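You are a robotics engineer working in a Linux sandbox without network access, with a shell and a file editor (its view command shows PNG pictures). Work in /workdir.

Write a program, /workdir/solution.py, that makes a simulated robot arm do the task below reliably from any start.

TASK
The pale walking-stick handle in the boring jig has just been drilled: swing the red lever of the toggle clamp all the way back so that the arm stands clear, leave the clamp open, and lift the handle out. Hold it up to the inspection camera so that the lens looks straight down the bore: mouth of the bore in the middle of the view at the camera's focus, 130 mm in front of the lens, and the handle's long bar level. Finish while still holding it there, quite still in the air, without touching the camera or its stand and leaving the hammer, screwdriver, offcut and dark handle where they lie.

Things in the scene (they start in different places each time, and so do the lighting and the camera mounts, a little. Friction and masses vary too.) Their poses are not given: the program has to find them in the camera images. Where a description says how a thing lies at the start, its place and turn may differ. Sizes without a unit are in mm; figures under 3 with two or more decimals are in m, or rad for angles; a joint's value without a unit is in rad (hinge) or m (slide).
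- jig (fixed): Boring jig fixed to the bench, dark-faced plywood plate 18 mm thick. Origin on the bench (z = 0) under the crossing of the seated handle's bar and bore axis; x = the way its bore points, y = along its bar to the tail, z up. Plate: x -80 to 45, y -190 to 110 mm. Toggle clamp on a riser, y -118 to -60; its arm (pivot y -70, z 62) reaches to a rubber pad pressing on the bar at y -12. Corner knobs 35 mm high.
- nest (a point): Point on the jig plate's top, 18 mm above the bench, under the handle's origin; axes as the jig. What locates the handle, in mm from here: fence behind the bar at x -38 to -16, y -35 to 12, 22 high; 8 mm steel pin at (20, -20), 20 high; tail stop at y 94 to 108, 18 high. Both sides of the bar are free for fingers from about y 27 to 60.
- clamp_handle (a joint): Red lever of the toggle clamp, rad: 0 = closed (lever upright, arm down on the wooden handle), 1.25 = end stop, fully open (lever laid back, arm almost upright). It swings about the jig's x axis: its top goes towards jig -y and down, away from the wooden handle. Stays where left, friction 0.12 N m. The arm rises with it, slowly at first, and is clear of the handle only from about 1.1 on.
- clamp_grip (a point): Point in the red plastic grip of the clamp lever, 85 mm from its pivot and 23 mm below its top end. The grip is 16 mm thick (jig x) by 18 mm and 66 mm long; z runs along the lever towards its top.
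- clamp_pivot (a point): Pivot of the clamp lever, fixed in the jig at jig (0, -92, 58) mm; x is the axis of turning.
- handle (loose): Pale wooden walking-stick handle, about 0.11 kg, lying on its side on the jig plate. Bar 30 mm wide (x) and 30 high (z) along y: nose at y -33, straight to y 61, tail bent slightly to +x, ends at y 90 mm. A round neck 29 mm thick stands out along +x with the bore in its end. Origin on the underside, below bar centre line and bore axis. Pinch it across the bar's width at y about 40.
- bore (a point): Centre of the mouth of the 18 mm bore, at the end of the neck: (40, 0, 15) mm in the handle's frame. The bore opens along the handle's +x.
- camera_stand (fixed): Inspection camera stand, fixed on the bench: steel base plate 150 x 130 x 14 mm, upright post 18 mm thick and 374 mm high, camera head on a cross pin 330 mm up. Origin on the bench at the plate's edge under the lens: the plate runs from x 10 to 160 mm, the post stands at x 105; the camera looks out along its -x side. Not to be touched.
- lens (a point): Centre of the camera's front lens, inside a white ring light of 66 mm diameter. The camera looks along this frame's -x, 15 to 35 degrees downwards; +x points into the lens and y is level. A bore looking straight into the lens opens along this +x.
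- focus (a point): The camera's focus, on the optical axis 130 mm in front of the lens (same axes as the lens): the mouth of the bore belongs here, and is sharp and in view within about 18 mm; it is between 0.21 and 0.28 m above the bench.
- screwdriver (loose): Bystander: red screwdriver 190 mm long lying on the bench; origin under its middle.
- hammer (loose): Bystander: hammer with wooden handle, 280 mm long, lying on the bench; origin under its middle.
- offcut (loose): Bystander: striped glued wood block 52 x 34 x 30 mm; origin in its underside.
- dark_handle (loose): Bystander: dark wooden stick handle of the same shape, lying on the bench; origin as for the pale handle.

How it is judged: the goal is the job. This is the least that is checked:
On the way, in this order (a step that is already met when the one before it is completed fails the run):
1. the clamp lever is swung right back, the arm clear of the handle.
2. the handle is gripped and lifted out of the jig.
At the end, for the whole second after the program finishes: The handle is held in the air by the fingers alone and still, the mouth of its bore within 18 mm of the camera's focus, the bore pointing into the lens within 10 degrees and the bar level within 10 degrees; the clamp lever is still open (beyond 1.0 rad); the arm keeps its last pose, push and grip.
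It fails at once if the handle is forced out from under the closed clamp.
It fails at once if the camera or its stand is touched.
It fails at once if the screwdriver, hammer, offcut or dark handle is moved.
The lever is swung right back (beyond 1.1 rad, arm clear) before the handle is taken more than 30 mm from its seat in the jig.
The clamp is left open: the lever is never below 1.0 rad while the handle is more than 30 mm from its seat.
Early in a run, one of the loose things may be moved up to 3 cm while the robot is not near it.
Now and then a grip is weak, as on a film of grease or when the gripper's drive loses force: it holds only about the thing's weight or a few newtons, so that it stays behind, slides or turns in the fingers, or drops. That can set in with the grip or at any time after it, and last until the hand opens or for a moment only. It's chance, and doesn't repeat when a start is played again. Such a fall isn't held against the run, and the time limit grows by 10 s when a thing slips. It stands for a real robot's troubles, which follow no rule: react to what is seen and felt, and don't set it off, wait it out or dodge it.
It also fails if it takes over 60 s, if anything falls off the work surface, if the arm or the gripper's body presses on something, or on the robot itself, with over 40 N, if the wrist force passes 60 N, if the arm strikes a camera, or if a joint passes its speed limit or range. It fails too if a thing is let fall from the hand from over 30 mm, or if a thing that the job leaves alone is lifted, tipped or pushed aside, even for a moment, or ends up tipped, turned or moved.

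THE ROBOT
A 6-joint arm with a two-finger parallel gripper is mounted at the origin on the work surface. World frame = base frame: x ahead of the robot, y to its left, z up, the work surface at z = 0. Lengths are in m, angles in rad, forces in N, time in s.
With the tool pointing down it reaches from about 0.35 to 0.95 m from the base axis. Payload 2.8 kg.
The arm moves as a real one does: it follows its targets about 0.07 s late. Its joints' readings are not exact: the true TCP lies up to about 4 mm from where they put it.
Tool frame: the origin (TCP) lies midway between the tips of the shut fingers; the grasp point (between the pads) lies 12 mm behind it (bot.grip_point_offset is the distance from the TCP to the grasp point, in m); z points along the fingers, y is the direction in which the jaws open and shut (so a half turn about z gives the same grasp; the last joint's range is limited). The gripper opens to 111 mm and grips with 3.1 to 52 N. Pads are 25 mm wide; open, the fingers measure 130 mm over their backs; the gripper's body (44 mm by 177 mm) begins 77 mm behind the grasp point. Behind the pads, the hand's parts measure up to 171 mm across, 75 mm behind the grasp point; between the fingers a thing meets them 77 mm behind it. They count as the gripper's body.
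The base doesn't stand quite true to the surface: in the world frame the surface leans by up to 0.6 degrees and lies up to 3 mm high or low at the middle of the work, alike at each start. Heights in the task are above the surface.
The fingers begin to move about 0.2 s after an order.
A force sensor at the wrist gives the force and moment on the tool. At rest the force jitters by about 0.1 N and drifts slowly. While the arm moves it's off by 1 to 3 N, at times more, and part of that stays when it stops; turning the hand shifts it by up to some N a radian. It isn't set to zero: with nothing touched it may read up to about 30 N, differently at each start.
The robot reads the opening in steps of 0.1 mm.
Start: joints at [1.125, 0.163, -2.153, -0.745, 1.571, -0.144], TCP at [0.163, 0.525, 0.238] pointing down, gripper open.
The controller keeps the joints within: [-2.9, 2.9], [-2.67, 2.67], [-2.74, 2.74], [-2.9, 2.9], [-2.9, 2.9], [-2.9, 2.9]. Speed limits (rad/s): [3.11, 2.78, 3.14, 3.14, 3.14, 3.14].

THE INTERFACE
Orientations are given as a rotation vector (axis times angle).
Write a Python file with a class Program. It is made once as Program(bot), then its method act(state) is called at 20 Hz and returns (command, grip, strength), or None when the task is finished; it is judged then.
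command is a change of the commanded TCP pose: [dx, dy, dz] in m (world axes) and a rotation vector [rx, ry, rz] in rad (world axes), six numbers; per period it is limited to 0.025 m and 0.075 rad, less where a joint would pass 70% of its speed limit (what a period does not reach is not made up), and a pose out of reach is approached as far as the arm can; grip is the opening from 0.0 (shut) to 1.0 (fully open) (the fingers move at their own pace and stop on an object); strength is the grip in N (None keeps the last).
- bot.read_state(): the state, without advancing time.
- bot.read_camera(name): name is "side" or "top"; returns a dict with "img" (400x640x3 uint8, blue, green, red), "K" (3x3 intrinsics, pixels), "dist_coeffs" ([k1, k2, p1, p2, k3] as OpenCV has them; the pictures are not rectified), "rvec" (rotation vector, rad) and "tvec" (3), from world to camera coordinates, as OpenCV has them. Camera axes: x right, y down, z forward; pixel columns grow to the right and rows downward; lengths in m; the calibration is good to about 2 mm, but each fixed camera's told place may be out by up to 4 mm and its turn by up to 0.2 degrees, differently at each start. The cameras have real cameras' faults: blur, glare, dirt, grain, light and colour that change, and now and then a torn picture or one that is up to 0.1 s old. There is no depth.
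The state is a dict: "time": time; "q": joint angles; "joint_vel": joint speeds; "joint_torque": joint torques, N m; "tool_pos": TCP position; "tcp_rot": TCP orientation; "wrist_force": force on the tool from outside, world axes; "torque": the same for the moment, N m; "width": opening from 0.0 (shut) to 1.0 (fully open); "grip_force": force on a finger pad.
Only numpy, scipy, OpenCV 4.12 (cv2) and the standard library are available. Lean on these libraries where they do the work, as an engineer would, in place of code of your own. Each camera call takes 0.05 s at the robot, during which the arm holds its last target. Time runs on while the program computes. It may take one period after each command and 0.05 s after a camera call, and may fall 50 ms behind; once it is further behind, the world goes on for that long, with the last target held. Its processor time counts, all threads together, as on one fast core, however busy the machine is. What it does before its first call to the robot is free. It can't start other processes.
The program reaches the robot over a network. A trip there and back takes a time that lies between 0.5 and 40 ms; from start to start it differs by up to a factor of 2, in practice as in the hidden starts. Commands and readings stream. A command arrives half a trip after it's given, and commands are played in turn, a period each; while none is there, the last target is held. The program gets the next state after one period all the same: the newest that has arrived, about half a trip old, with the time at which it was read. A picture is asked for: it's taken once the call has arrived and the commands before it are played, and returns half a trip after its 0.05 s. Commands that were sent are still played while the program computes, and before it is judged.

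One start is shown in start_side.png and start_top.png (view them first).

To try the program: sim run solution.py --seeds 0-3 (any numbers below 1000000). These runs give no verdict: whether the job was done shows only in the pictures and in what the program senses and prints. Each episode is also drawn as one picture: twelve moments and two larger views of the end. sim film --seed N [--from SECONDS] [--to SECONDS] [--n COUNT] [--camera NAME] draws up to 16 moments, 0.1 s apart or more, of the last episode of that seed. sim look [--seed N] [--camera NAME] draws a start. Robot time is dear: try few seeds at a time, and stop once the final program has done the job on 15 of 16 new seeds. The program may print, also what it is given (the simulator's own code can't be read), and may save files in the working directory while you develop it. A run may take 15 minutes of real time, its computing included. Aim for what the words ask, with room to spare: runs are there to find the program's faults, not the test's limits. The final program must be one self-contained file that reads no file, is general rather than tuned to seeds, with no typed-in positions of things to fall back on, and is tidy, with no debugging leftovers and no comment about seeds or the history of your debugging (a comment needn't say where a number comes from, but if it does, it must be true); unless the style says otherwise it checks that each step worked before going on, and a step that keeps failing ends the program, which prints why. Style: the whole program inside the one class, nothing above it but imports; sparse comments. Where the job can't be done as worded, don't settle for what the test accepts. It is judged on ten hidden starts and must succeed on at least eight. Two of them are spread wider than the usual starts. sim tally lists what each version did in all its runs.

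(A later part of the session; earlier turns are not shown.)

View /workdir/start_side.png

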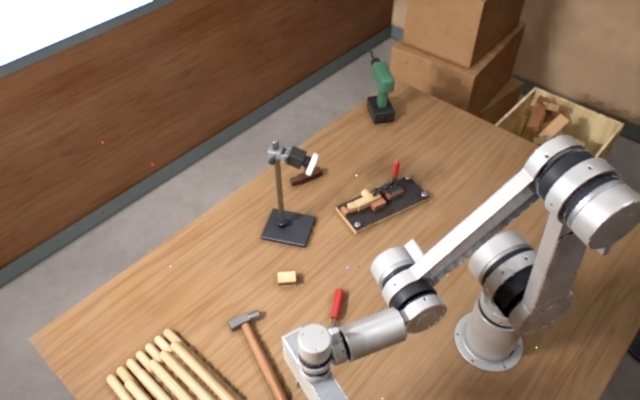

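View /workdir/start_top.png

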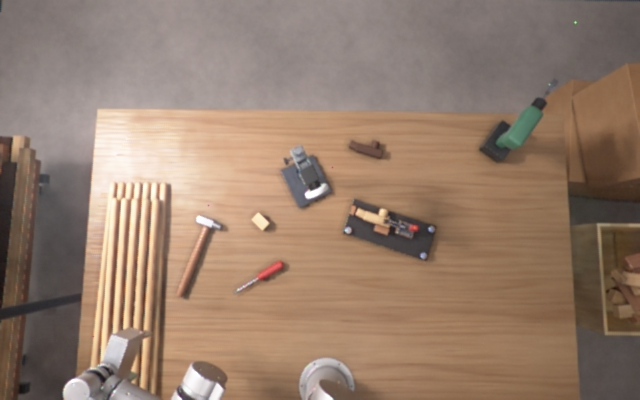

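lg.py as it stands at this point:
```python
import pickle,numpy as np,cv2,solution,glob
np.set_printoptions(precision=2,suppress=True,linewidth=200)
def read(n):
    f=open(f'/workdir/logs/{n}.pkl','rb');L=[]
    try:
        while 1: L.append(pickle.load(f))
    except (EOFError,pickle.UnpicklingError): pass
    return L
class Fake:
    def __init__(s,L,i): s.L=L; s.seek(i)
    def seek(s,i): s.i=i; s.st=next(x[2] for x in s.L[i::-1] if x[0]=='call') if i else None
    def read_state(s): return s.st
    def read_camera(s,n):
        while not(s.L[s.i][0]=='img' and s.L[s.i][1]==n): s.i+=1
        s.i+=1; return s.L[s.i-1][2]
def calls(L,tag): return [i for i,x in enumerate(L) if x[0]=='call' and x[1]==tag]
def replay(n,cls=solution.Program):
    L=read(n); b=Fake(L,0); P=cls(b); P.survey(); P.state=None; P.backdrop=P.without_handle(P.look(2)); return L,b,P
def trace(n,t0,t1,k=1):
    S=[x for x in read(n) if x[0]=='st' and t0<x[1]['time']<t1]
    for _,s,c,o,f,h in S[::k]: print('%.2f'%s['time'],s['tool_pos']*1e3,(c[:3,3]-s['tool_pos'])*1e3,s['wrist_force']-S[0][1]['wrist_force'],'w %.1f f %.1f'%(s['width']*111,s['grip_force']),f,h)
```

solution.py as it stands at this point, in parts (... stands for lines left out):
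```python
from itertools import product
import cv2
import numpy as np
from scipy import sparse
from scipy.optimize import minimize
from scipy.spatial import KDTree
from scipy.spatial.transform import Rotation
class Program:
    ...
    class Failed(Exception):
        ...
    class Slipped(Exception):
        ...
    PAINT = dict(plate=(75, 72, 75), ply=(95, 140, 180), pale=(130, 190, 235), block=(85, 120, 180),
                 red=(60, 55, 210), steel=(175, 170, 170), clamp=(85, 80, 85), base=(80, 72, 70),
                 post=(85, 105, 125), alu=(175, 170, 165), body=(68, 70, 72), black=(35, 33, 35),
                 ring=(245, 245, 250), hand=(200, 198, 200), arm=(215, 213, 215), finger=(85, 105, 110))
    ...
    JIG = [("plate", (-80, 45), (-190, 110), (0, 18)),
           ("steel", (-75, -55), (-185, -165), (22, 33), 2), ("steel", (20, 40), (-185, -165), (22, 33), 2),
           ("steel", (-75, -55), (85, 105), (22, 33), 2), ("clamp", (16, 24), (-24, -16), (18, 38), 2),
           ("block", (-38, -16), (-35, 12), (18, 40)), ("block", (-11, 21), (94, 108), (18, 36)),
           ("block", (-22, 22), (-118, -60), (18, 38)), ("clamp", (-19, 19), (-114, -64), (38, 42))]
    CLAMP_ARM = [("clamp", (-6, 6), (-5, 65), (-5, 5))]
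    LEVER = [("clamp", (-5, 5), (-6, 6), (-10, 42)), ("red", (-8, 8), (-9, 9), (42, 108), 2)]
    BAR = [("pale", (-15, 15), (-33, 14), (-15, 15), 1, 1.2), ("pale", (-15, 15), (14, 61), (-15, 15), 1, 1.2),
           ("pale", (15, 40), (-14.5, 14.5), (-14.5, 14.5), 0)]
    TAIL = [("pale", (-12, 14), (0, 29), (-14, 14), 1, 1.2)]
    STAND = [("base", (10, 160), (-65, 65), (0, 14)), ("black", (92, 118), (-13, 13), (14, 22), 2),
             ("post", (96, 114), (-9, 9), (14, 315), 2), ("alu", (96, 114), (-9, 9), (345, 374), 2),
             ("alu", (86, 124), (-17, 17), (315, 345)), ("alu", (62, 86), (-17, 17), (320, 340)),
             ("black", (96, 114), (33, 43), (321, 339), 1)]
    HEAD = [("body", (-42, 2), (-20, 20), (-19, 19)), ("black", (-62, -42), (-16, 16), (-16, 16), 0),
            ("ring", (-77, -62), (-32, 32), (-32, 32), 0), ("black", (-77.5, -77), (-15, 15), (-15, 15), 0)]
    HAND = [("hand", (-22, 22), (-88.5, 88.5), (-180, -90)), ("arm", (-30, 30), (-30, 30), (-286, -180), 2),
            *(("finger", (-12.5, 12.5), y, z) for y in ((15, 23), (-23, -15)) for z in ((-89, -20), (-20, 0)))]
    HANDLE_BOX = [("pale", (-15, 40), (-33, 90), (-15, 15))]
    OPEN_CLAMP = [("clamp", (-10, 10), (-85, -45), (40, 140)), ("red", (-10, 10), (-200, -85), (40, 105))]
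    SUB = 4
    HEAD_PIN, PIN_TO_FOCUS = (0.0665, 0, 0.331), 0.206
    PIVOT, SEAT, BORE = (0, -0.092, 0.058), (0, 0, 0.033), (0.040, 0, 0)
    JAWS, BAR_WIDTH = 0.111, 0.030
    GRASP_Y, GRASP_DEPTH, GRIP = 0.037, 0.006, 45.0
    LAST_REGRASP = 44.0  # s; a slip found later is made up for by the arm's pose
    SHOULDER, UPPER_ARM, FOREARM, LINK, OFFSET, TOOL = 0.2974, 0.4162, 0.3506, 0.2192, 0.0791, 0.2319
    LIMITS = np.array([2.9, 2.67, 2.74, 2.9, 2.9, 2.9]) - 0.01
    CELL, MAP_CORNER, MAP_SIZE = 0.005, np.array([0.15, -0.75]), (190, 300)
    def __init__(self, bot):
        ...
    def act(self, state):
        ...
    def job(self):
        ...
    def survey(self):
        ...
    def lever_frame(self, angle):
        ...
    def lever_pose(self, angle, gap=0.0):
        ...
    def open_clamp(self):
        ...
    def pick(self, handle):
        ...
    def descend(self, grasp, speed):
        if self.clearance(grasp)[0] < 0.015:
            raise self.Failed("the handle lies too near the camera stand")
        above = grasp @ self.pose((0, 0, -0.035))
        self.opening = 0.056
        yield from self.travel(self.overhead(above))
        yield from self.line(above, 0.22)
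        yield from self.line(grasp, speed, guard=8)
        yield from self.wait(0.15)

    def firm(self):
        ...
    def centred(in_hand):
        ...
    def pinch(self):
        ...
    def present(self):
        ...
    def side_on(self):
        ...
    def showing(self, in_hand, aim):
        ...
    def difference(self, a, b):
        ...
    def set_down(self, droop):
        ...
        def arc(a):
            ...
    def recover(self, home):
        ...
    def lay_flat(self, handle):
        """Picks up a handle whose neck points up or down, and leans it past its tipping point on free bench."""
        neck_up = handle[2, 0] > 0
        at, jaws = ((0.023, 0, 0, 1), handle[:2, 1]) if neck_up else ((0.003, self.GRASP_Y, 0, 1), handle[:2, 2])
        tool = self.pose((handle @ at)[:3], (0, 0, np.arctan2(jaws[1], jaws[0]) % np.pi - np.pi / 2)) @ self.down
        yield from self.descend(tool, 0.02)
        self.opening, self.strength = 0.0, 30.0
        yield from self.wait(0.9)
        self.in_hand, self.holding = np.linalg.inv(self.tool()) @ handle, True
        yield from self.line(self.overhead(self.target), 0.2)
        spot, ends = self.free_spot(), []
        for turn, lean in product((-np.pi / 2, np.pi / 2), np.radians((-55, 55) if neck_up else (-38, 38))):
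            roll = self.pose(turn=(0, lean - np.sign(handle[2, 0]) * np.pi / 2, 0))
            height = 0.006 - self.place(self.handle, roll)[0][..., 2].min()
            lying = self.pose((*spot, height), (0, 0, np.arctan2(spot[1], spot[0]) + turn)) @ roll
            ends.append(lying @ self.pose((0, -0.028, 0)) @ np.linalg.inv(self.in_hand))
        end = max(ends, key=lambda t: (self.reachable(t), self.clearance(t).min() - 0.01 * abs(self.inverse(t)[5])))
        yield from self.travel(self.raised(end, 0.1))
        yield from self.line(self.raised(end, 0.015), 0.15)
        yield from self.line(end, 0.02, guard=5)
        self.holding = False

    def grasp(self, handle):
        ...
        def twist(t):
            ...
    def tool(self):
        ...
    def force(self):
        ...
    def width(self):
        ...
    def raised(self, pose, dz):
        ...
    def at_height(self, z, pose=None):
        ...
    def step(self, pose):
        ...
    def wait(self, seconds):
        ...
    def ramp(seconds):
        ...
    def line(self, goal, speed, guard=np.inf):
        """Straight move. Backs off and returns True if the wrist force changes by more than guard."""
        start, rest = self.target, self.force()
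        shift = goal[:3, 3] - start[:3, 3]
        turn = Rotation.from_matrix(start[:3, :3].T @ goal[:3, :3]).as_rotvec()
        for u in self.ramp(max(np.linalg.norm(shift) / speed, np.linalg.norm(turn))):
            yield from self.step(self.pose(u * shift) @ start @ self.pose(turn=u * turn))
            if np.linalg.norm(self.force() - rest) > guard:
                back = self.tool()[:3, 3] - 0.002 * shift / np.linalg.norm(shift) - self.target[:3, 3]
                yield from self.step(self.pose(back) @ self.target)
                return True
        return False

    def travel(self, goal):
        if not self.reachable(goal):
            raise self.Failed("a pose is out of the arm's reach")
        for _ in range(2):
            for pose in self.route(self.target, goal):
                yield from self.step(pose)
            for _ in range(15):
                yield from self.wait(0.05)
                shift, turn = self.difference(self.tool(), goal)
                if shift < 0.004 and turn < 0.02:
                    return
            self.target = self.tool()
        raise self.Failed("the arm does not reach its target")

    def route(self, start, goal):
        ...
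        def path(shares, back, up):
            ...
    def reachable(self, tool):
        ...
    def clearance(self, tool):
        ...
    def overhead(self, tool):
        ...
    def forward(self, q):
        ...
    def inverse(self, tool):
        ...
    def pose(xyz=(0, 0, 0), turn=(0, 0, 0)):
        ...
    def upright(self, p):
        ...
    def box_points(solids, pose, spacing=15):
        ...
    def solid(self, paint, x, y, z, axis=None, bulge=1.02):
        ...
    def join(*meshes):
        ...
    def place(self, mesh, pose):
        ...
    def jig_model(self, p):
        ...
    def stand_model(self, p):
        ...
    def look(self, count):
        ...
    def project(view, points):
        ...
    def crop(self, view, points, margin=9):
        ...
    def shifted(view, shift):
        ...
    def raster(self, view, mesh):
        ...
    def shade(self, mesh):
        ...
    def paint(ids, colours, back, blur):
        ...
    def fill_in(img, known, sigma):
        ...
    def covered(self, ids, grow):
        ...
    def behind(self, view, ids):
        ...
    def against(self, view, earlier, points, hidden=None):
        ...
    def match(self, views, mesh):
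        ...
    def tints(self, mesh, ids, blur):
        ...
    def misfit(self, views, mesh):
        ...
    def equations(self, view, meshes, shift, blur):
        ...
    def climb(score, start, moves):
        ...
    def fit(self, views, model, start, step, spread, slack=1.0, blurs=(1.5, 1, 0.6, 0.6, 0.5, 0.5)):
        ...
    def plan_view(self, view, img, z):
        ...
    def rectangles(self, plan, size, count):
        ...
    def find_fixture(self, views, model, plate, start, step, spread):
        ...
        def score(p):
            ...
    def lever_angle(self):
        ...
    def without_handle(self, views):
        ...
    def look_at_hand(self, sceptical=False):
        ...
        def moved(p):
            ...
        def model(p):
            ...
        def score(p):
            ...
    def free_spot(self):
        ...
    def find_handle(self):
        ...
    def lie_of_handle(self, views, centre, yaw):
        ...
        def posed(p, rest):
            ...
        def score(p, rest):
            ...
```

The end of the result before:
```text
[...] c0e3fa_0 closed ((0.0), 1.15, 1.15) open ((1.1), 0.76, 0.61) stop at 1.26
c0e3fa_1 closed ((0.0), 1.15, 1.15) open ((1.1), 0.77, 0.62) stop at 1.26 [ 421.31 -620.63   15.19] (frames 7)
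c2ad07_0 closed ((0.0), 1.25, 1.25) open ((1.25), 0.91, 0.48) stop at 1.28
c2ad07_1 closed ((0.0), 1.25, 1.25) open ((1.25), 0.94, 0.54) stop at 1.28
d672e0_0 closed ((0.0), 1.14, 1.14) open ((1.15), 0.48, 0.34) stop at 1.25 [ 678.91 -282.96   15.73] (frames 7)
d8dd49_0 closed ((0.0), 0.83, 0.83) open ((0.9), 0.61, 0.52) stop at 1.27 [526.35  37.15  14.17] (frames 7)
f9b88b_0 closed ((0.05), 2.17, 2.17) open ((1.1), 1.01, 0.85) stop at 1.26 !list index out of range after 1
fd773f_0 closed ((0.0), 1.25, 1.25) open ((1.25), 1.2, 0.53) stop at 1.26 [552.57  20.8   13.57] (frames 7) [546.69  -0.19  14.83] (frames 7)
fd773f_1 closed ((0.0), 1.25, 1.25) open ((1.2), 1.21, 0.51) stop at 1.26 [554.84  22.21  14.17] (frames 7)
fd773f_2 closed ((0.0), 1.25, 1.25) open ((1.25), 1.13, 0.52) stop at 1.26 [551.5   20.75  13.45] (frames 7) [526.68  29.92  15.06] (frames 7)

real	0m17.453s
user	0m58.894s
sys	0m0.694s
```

```bash
cd /workdir && python - <<'E'
s=open('solution.py').read()
def rep(a,b):
    global s
    assert s.count(a)==1,a
    s=s.replace(a,b)
rep('"""Straight move. Backs off and returns True if the wrist force changes by more than guard."""','"""Straight move. Backs off and ends early if the wrist force changes by more than guard."""')
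rep("""                return True
        return False

    def travel""","""                return

    def travel""")
rep("""        above = grasp @ self.pose((0, 0, -0.035))
        self.opening = 0.056
""","""        if not self.reachable(grasp):
            raise self.Failed("the handle lies out of reach")
        above = grasp @ self.pose((0, 0, -0.035))
        self.opening = 0.056
""")
rep("""        yield from self.wait(0.9)
        self.in_hand, self.holding = np.linalg.inv(self.tool()) @ handle, True
""","""        yield from self.wait(0.9)
        if self.width() < 0.024:
            raise self.Slipped("the fingers did not close on the handle")
        self.in_hand, self.holding = np.linalg.inv(self.tool()) @ handle, True
""")
open('solution.py','w').write(s)
E
python -m pyflakes solution.py 2>/dev/null; awk 'length>120' solution.py; time sim run solution.py --seeds 100-103
```

```text
seed 100: ran (23.71 s, 2.04 s of it while the program computed)
  peaks (forces smoothed over 0.04 s; joint_speed as a share of its limit): {'wrist_N': 13.58, 'joint_speed': 0.39}
  printed:
    Holding the handle, its bore seen 3 mm from the focus.
seed 101: ran (32.37 s, 2.85 s of it while the program computed)
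  peaks (forces smoothed over 0.04 s; joint_speed as a share of its limit): {'wrist_N': 14.52, 'joint_speed': 0.46}
  printed:
    At 18.6 s the grip is off centre: gripping afresh.
    Holding the handle, its bore seen 2 mm from the focus.
seed 102: ran (29.28 s, 2.33 s of it while the program computed)
  peaks (forces smoothed over 0.04 s; joint_speed as a share of its limit): {'wrist_N': 16.43, 'joint_speed': 0.48}
  printed:
    At 18.2 s the grip is off centre: gripping afresh.
    At 19.9 s the grip is off centre: gripping afresh.
    Holding the handle, its bore seen 2 mm from the focus.
seed 103: ran (31.64 s, 2.85 s of it while the program computed)
  peaks (forces smoothed over 0.04 s; joint_speed as a share of its limit): {'wrist_N': 16.23, 'joint_speed': 0.47}
  printed:
    At 18.1 s the grip is off centre: gripping afresh.
    Holding the handle, its bore seen 3 mm from the focus.
seed 100 drawn, picture: /workdir/pics/film_84_100.png
seed 101 drawn, picture: /workdir/pics/film_84_101.png
seed 102 drawn, picture: /workdir/pics/film_84_102.png
seed 103 drawn, picture: /workdir/pics/film_84_103.png
4 run

real	0m30.953s
user	0m0.023s
sys	0m0.004s
```

View /workdir/pics/film_84_100.png

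View /workdir/pics/film_84_101.png

View /workdir/pics/film_84_102.png

View /workdir/pics/film_84_103.png

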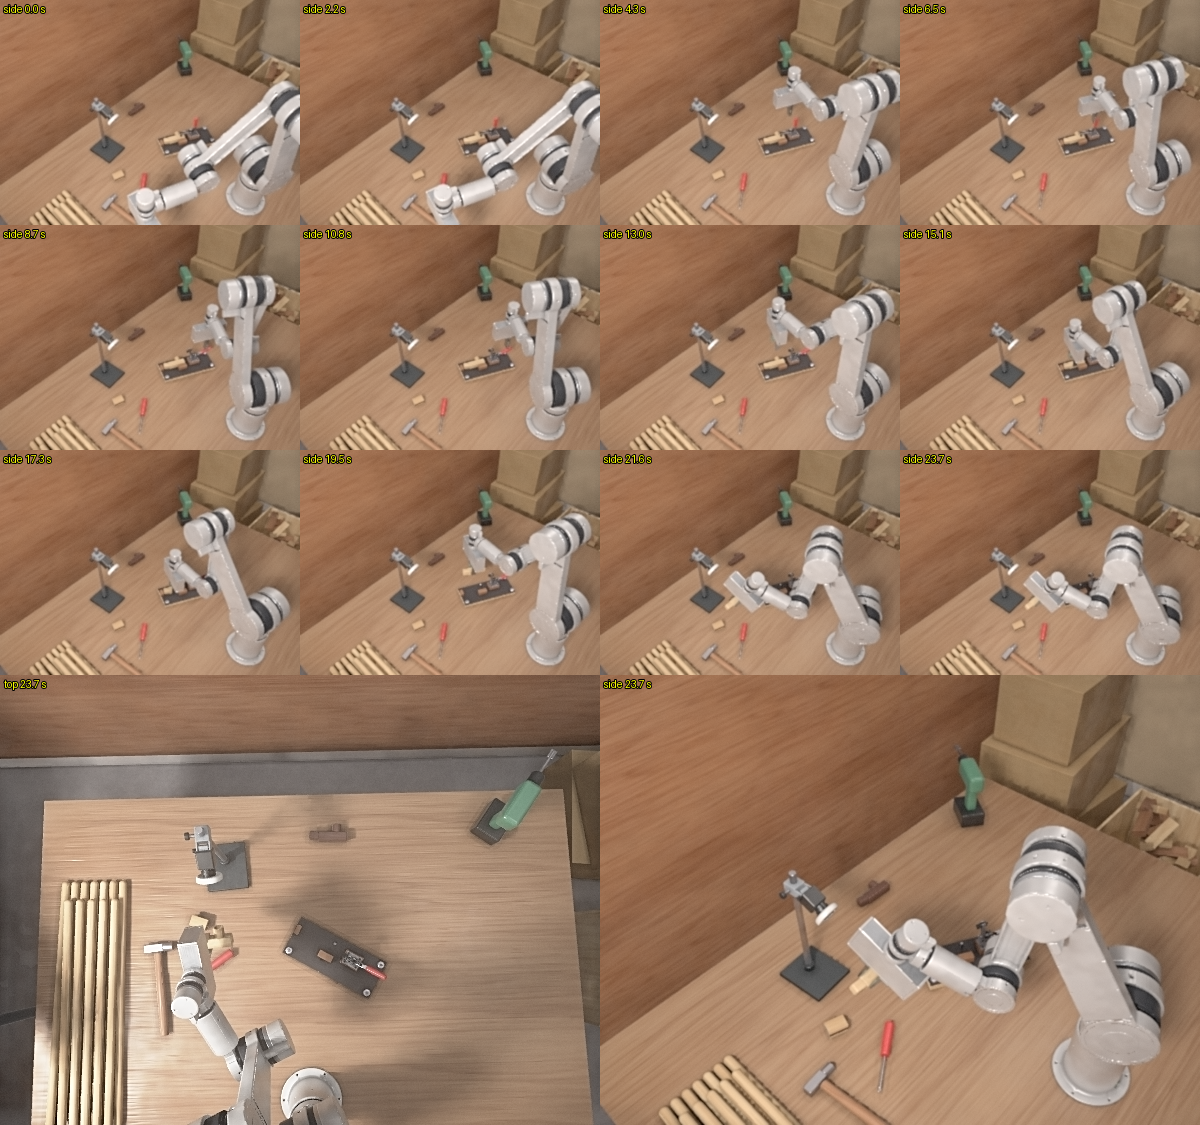

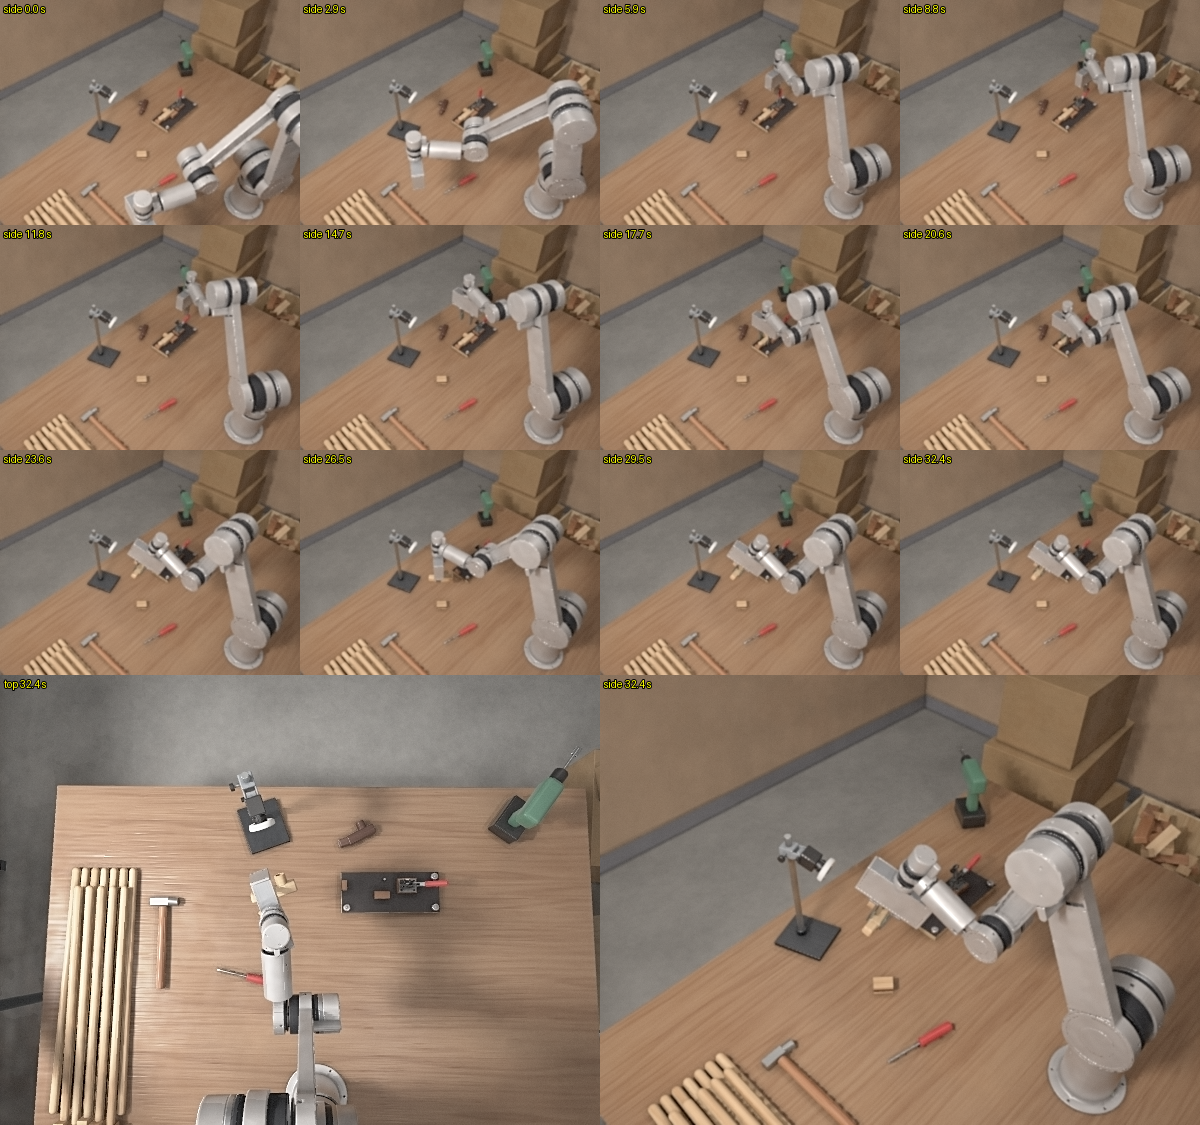

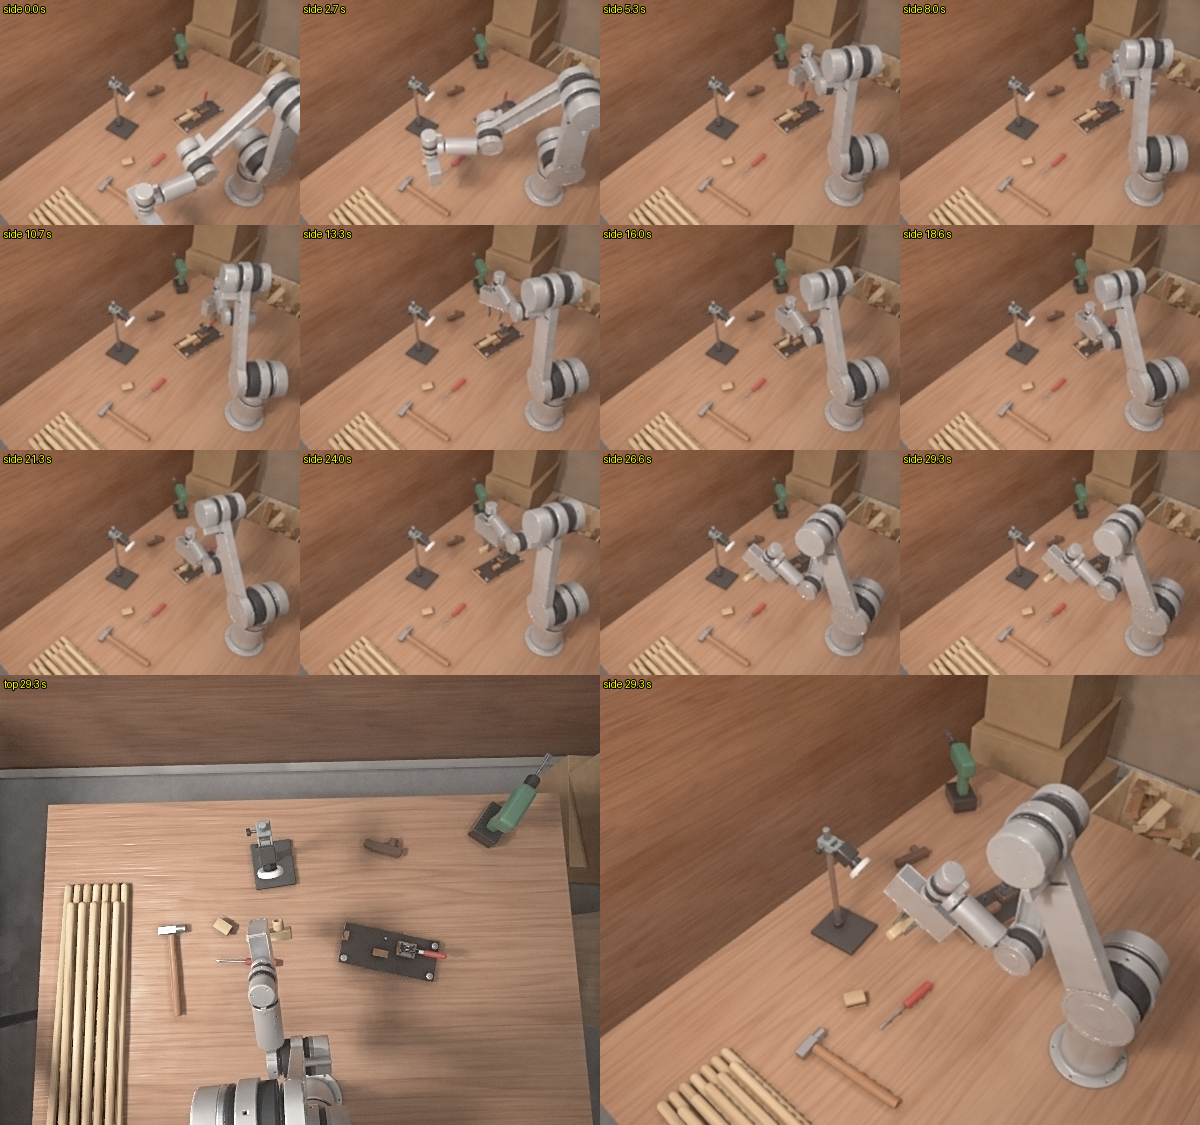

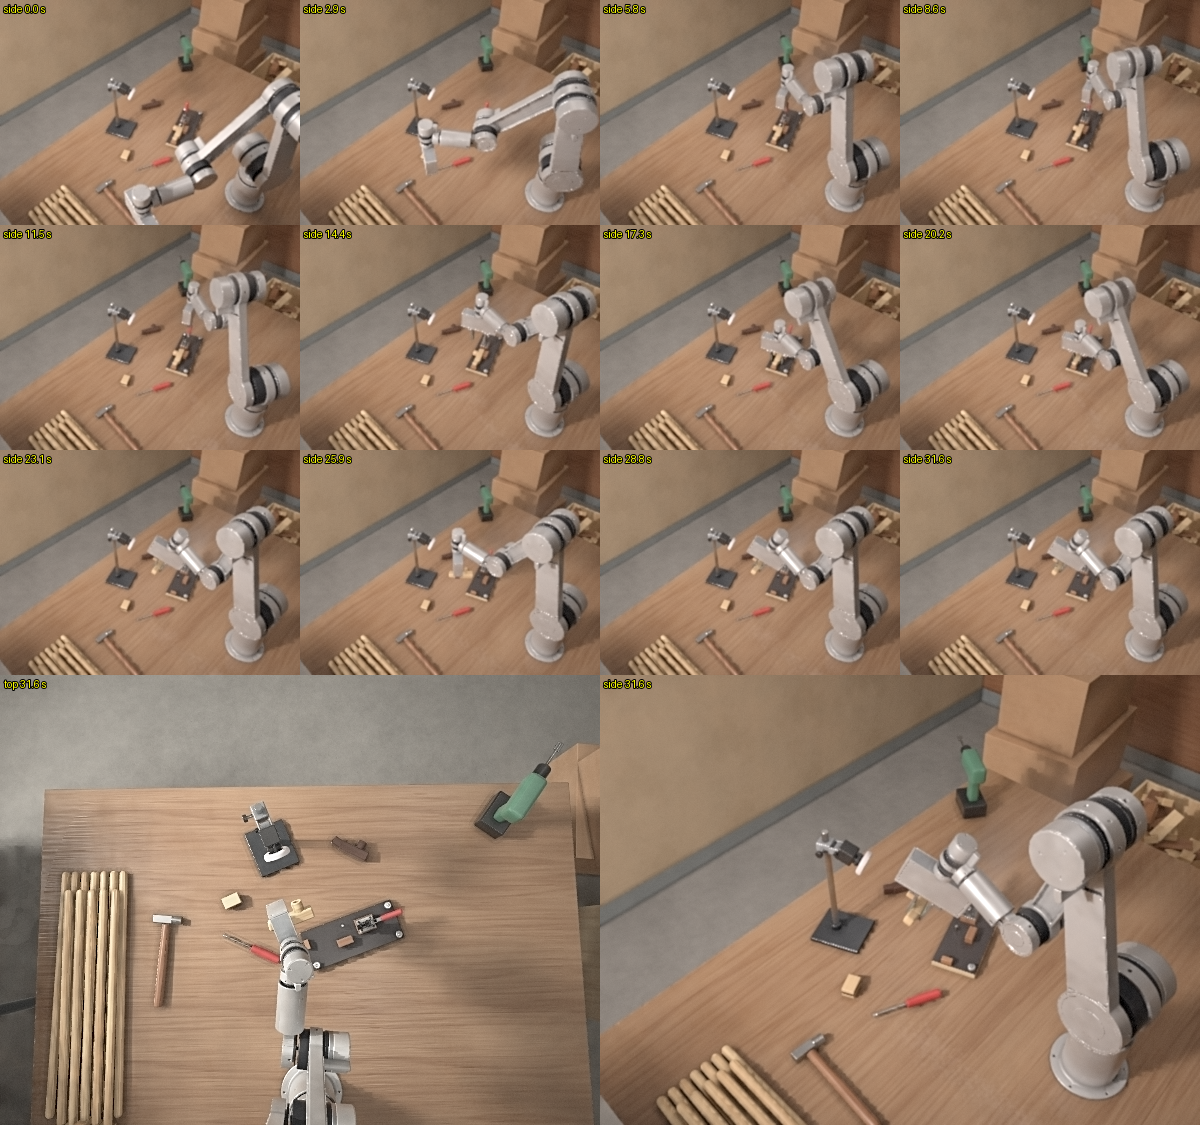

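```bash
cd /workdir && cat dev.py d2.py; python - <<'E'
from lg import *
import os
for f in sorted(glob.glob('logs/*_*.pkl')):
    n=os.path.basename(f)[:-4]
    S=[x for x in read(n) if x[0]=='st']
    out=[]
    for i in range(1,len(S)-22):
        if S[i][3]==0 and S[i-1][3]>0.03 and S[i][1]['tool_pos'][2]<0.045:
            ax=S[i][2][:3,1]; r=S[i-1][1]['wrist_force']
            out.append('t%.1f '%S[i][1]['time']+' '.join('[%.1fN %.1f]'%((S[i+k][1]['wrist_force']-r)@ax,S[i+k][1]['width']*111) for k in (12,19)))
    print(n,' | '.join(out))
E
```

```text
import sys; sys.path.insert(0,'/workdir')
import solution, pickle, hashlib, numpy as np, os, json
np.set_printoptions(precision=4,suppress=True,linewidth=170)
class Bot:
    def __init__(s,b,o): s.b=b; s.o=o
    def read_state(s): return s.b.read_state()
    def read_camera(s,n):
        f=s.b.read_camera(n)
        if s.o.f is None:
            h=hashlib.md5(np.asarray(f['tvec']).tobytes()).hexdigest()[:6]; k=0
            while os.path.exists(f'/workdir/logs/{h}_{k}.pkl'): k+=1
            s.o.f=open(f'/workdir/logs/{h}_{k}.pkl','wb'); print('log',f'{h}_{k}')
        s.o.rec('img',n,f); return f
class Base(solution.Program):
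    f=None
    def __init__(s,bot): super().__init__(Bot(bot,s))
    def rec(s,*a):
        if s.f: pickle.dump(a,s.f); s.f.flush()
    def act(s,st):
        r=super().act(st); s.rec('st',st,s.target,s.opening,s.strength,s.holding); return r
    def snapshot(s,tag,*x): s.rec('call',tag,s.state,{k:getattr(s,k,None) for k in('in_hand','jig','stand','focus','shifts','jig_fit','stand_fit','target')},*x)
    def say(s,*a): print('%.1f'%s.state['time'],*a)
    def survey(s): s.snapshot('survey'); super().survey(); s.say('jig',s.jig_fit,'focus',s.focus[:3,3])
    def lever_angle(s): s.snapshot('lever'); a=super().lever_angle(); s.say('lever',a); return a
    def pinch(s):
        t=s.target[:3,3].copy(); r=yield from super().pinch(); s.say('pinched',r,'moved',(s.target[:3,3]-t)*1e3,round(s.width()*1e3,1)); return r
    def look_at_hand(s,**k):
        s.snapshot('hand',getattr(s,'truth',None)); r=super().look_at_hand(**k)
        s.say('in hand',(r[0]*(1e3,57.3)).round(1),((r[2]-s.focus[:3,3])*1e3).round(1)); return r
    def find_handle(s):
        s.snapshot('find'); r=super().find_handle(); s.say('found',r[:3,3],r[:3,0],r[:3,2]); return r
import sys; sys.path.insert(0,'/workdir')
import dev
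class Program(dev.Base): pass
183df6_0 t19.1 [-0.1N 30.1] [-0.1N 29.9]
183df6_1 t19.2 [-0.1N 30.1] [-0.2N 29.9]
364da0_0 t18.7 [-1.1N 30.4] [-4.7N 30.0]
46a2bb_0 
46a2bb_1 t15.7 [-0.1N 30.1] [-0.1N 29.9]
5795ec_0 t16.9 [1.6N 30.4] [4.4N 30.0]
5bb93d_0 t19.8 [-0.7N 30.3] [-3.3N 29.9]
5dfeb7_0 t17.2 [2.3N 30.4] [6.4N 30.0] | t19.0 [-0.2N 30.1] [-0.3N 29.9] | t29.7 [-0.4N 27.0] [-0.5N 27.0] | t45.7 [0.1N 30.0] [0.2N 29.9]
5f5228_0 t19.5 [2.4N 31.1] [8.2N 30.4]
69e5d0_0 t19.0 [0.1N 30.1] [0.3N 29.8]
6d36f8_0 t16.4 [-0.1N 30.1] [-0.0N 29.9]
6df7c8_0 t16.4 [0.4N 30.1] [0.5N 29.9]
b19fbb_0 t19.8 [-0.1N 30.0] [-0.3N 29.9] | t48.4 [1.6N 30.0] [0.2N 30.0] | t50.1 [-0.0N 30.1] [0.2N 29.9]
b6d585_0 t16.4 [-1.8N 31.0] [-7.9N 30.4]
b6d585_1 t18.9 [-1.7N 31.0] [-7.5N 30.4]
bc8b86_0 t19.3 [0.0N 30.0] [0.2N 29.9] | t47.4 [0.1N 30.3] [0.2N 30.0]
bfaa37_0 t17.0 [1.1N 30.3] [3.2N 30.0] | t35.6 [0.5N 42.1] [0.1N 42.6]
bfaa37_1 t16.7 [1.6N 30.3] [4.1N 30.0] | t35.2 [-1.3N 33.2] [-0.1N 32.1] | t37.0 [-0.2N 30.5] [-0.1N 30.0]
c0e3fa_0 t17.1 [3.1N 31.2] [3.0N 31.2]
c0e3fa_1 t16.9 [2.4N 31.2] [9.3N 30.6] | t18.7 [-0.5N 30.3] [-0.9N 30.0] | t43.2 [-0.1N 31.1] [0.0N 30.5]
c2ad07_0 t17.0 [2.3N 32.3] [8.9N 31.5]
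c2ad07_1 t16.8 [2.1N 32.3] [5.2N 32.1] | t18.6 [-0.1N 31.2] [2.1N 30.6]
d672e0_0 t18.3 [1.9N 30.2] [4.9N 29.9]
d8dd49_0 t19.0 [-0.0N 30.0] [0.1N 29.9]
f9b88b_0 t16.9 [-0.1N 30.2] [-0.8N 30.0]
fd773f_0 t17.2 [2.5N 31.2] [9.4N 30.5] | t19.1 [0.3N 30.1] [0.0N 29.9] | t29.9 [-0.5N 27.0] [0.3N 27.0]
fd773f_1 t17.2 [2.5N 31.2] [9.3N 30.5] | t19.1 [0.1N 30.1] [2.1N 30.0] | t20.9 [0.3N 30.2] [0.3N 29.9] | t31.7 [-0.3N 27.0] [0.7N 27.0] | t48.0 [0.2N 31.1] [0.4N 30.0] | t49.8 [-0.1N 30.0] [-0.5N 29.9]
fd773f_2 t17.2 [2.3N 31.2] [9.3N 30.5] | t19.1 [0.3N 30.1] [-0.1N 29.9] | t29.9 [-0.5N 27.0] [0.6N 27.0] | t46.1 [-0.0N 27.4] [0.1N 27.4]
```

```bash
cd /workdir && sim run solution.py --seeds 104-107
```

```text
seed 104: ran (26.33 s, 2.58 s of it while the program computed)
  peaks (forces smoothed over 0.04 s; joint_speed as a share of its limit): {'wrist_N': 12.16, 'joint_speed': 0.31}
  printed:
    Holding the handle, its bore seen 2 mm from the focus.
seed 105: ran (29.15 s, 3.01 s of it while the program computed)
  peaks (forces smoothed over 0.04 s; joint_speed as a share of its limit): {'wrist_N': 14.07, 'joint_speed': 0.48}
  printed:
    Holding the handle, its bore seen 2 mm from the focus.
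seed 106: ran (27.78 s, 2.3 s of it while the program computed)
  peaks (forces smoothed over 0.04 s; joint_speed as a share of its limit): {'wrist_N': 15.08, 'joint_speed': 0.47}
  printed:
    At 18.3 s the grip is off centre: gripping afresh.
    Holding the handle, its bore seen 2 mm from the focus.
seed 107: ran (30.74 s, 3.45 s of it while the program computed)
  peaks (forces smoothed over 0.04 s; joint_speed as a share of its limit): {'wrist_N': 13.9, 'joint_speed': 0.47}
  printed:
    Holding the handle, its bore seen 0 mm from the focus.
seed 104 drawn, picture: /workdir/pics/film_88_104.png
seed 105 drawn, picture: /workdir/pics/film_88_105.png
seed 106 drawn, picture: /workdir/pics/film_88_106.png
seed 107 drawn, picture: /workdir/pics/film_88_107.png
4 run
```

```bash
cd /workdir && cat > ends.py <<'E'
import sys,glob,cv2,numpy as np
rows=[]
for s in sys.argv[2:]:
    im=cv2.imread(sorted(glob.glob(f'pics/film_*_{s}.png'))[-1])[675:]
    a=im[100:350,130:480]; b=im[120:370,740:1090]
    r=cv2.resize(np.hstack([a,b]),None,fx=1.5,fy=1.5,interpolation=cv2.INTER_CUBIC)
    cv2.putText(r,s,(5,22),0,0.8,(0,255,255),2); rows.append(r)
cv2.imwrite(sys.argv[1],np.vstack(rows))
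E
python ends.py e1.png 104 105 106 107
```

View /workdir/e1.png

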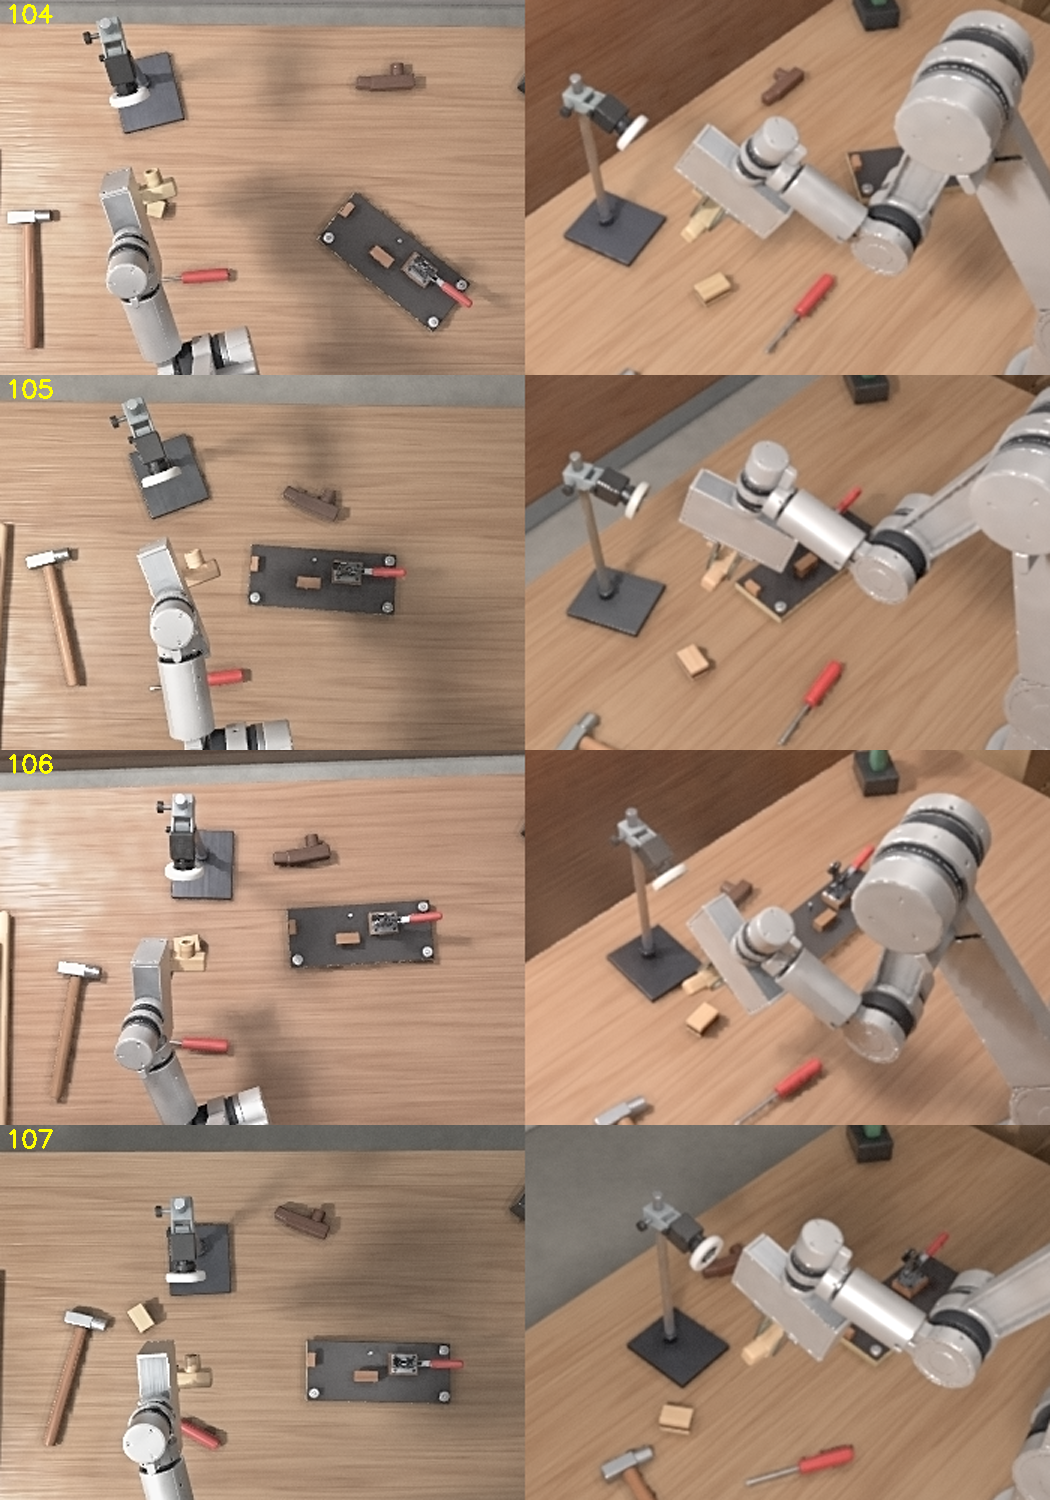

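```bash
cd /workdir && sim run solution.py --seeds 108-111 && python ends.py e2.png 108 109 110 111
```

View /workdir/e2.png

```text
seed 108: ran (29.17 s, 2.99 s of it while the program computed)
  peaks (forces smoothed over 0.04 s; joint_speed as a share of its limit): {'wrist_N': 15.81, 'joint_speed': 0.4}
  printed:
    Holding the handle, its bore seen 3 mm from the focus.
seed 109: ran (30.09 s, 2.98 s of it while the program computed)
  peaks (forces smoothed over 0.04 s; joint_speed as a share of its limit): {'wrist_N': 13.32, 'joint_speed': 0.36}
  printed:
    Holding the handle, its bore seen 2 mm from the focus.
seed 110: ran (25.74 s, 2.42 s of it while the program computed)
  peaks (forces smoothed over 0.04 s; joint_speed as a share of its limit): {'wrist_N': 12.59, 'joint_speed': 0.48}
  printed:
    Holding the handle, its bore seen 2 mm from the focus.
seed 111: ran (33.57 s, 2.82 s of it while the program computed)
  peaks (forces smoothed over 0.04 s; joint_speed as a share of its limit): {'wrist_N': 15.47, 'joint_speed': 0.49}
  printed:
    At 18.4 s the grip is off centre: gripping afresh.
    At 20.2 s the grip is weak: gripping afresh.
    Holding the handle, its bore seen 2 mm from the focus.
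seed 108 drawn, picture: /workdir/pics/film_92_108.png
seed 109 drawn, picture: /workdir/pics/film_92_109.png
seed 110 drawn, picture: /workdir/pics/film_92_110.png
seed 111 drawn, picture: /workdir/pics/film_92_111.png
4 run
```

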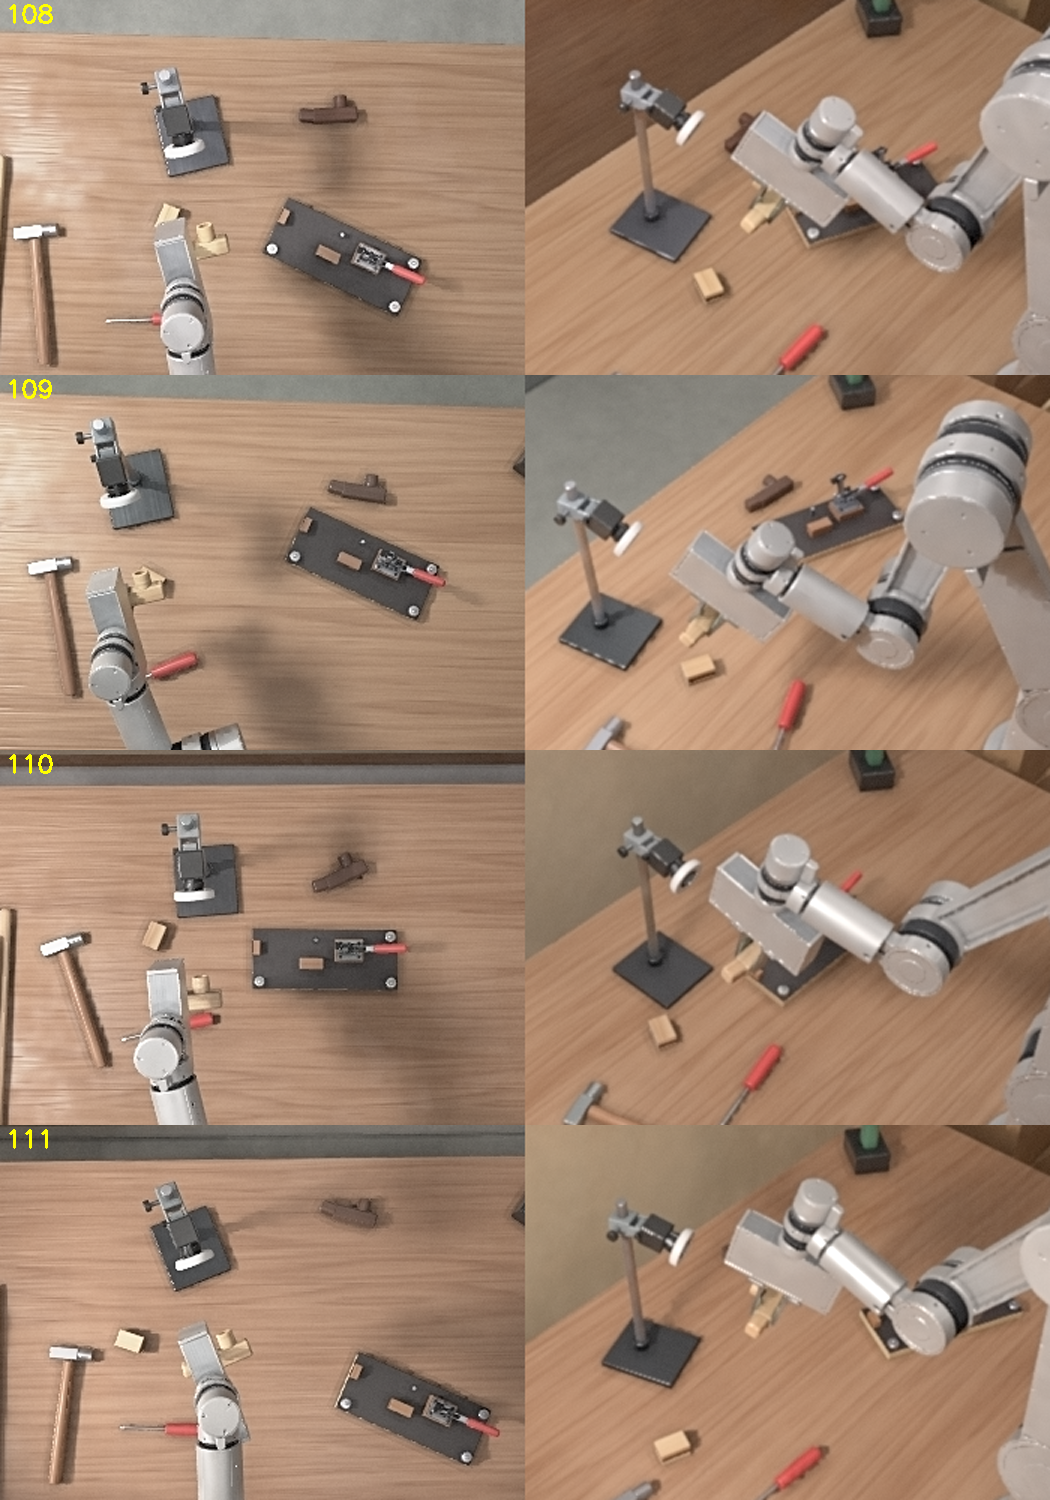

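```bash
cd /workdir && sim run solution.py --seeds 112-115 && python ends.py e3.png 112 113 114 115; sim tally | tail -3
```

View /workdir/e3.png

```text
seed 112: ran (25.65 s, 2.42 s of it while the program computed)
  peaks (forces smoothed over 0.04 s; joint_speed as a share of its limit): {'wrist_N': 13.65, 'joint_speed': 0.5}
  printed:
    Holding the handle, its bore seen 3 mm from the focus.
seed 113: ran (28.6 s, 2.45 s of it while the program computed)
  peaks (forces smoothed over 0.04 s; joint_speed as a share of its limit): {'wrist_N': 16.31, 'joint_speed': 0.47}
  printed:
    At 18.2 s the grip is off centre: gripping afresh.
    Holding the handle, its bore seen 1 mm from the focus.
seed 114: ran (26.16 s, 2.27 s of it while the program computed)
  peaks (forces smoothed over 0.04 s; joint_speed as a share of its limit): {'wrist_N': 16.99, 'joint_speed': 0.46}
  printed:
    Holding the handle, its bore seen 1 mm from the focus.
seed 115: ran (30.7 s, 2.98 s of it while the program computed)
  peaks (forces smoothed over 0.04 s; joint_speed as a share of its limit): {'wrist_N': 13.07, 'joint_speed': 0.48}
  printed:
    Holding the handle, its bore seen 2 mm from the focus.
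seed 112 drawn, picture: /workdir/pics/film_96_112.png
seed 113 drawn, picture: /workdir/pics/film_96_113.png
seed 114 drawn, picture: /workdir/pics/film_96_114.png
seed 115 drawn, picture: /workdir/pics/film_96_115.png
4 run
version 9, d5.py: 4 runs, on seeds 14,26,29,38; peak wrist force 15 N, highest fall 2 mm, largest shift of a thing to be left alone 0 mm
version 10, d6.py: 4 runs, on seeds 42,46; peak wrist force 40 N, highest fall 0 mm, largest shift of a thing to be left alone 0 mm
version 11, solution.py as it stands: 16 runs, on seeds 100-115; peak wrist force 17 N, highest fall 0 mm, largest shift of a thing to be left alone 0 mm
```

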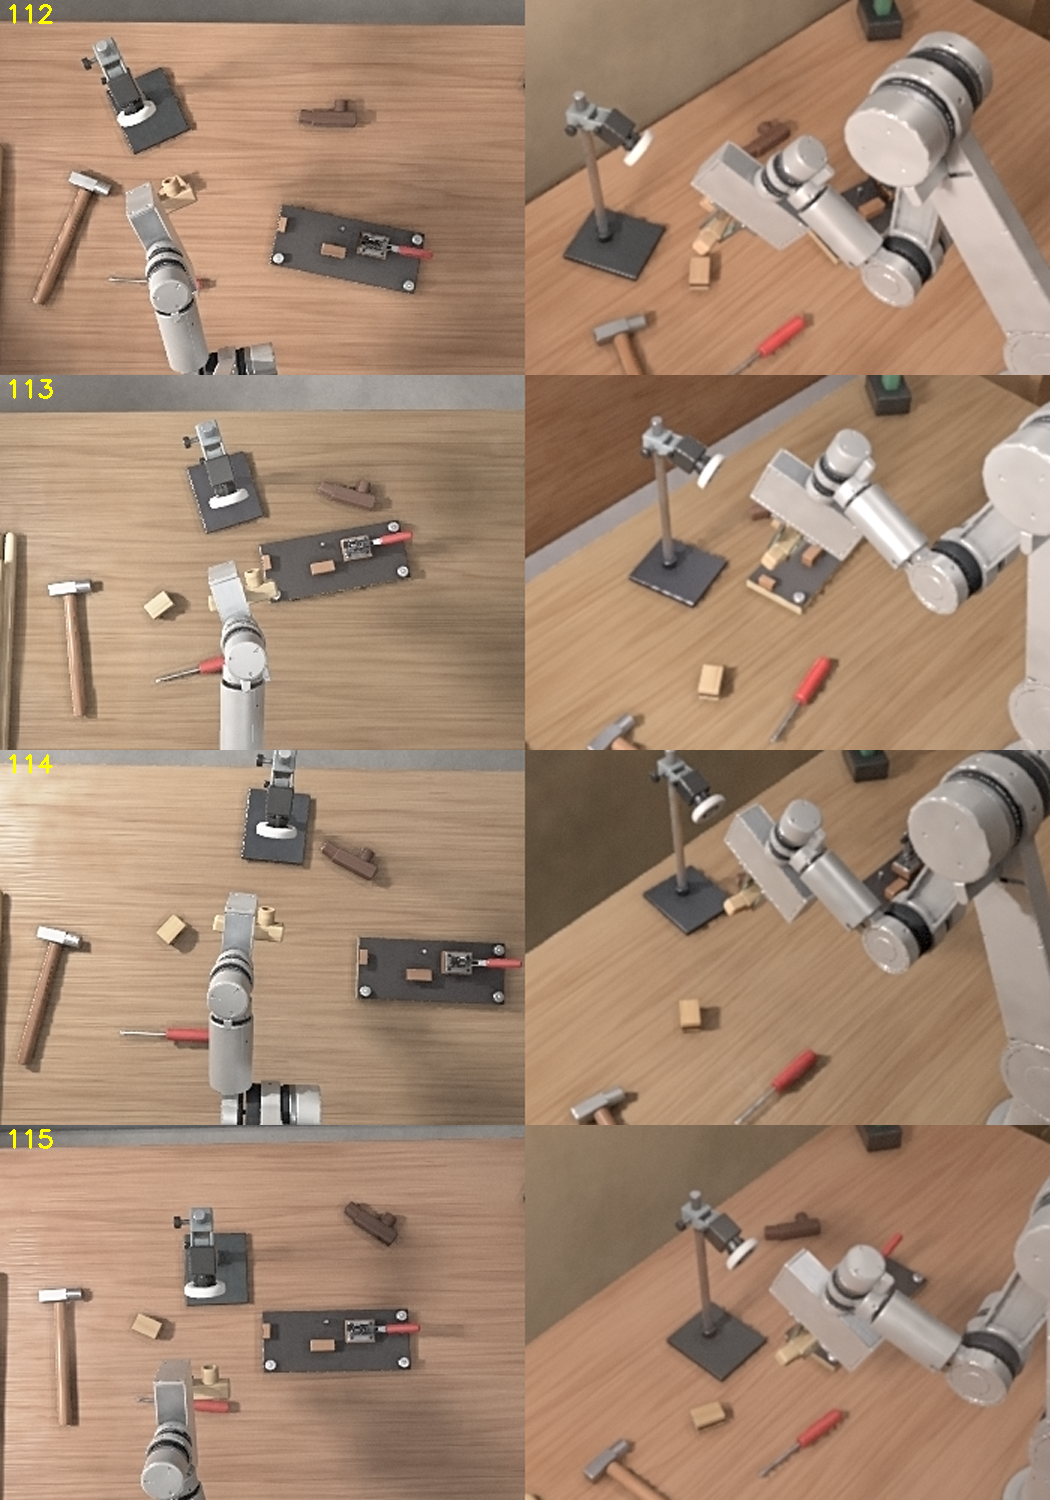

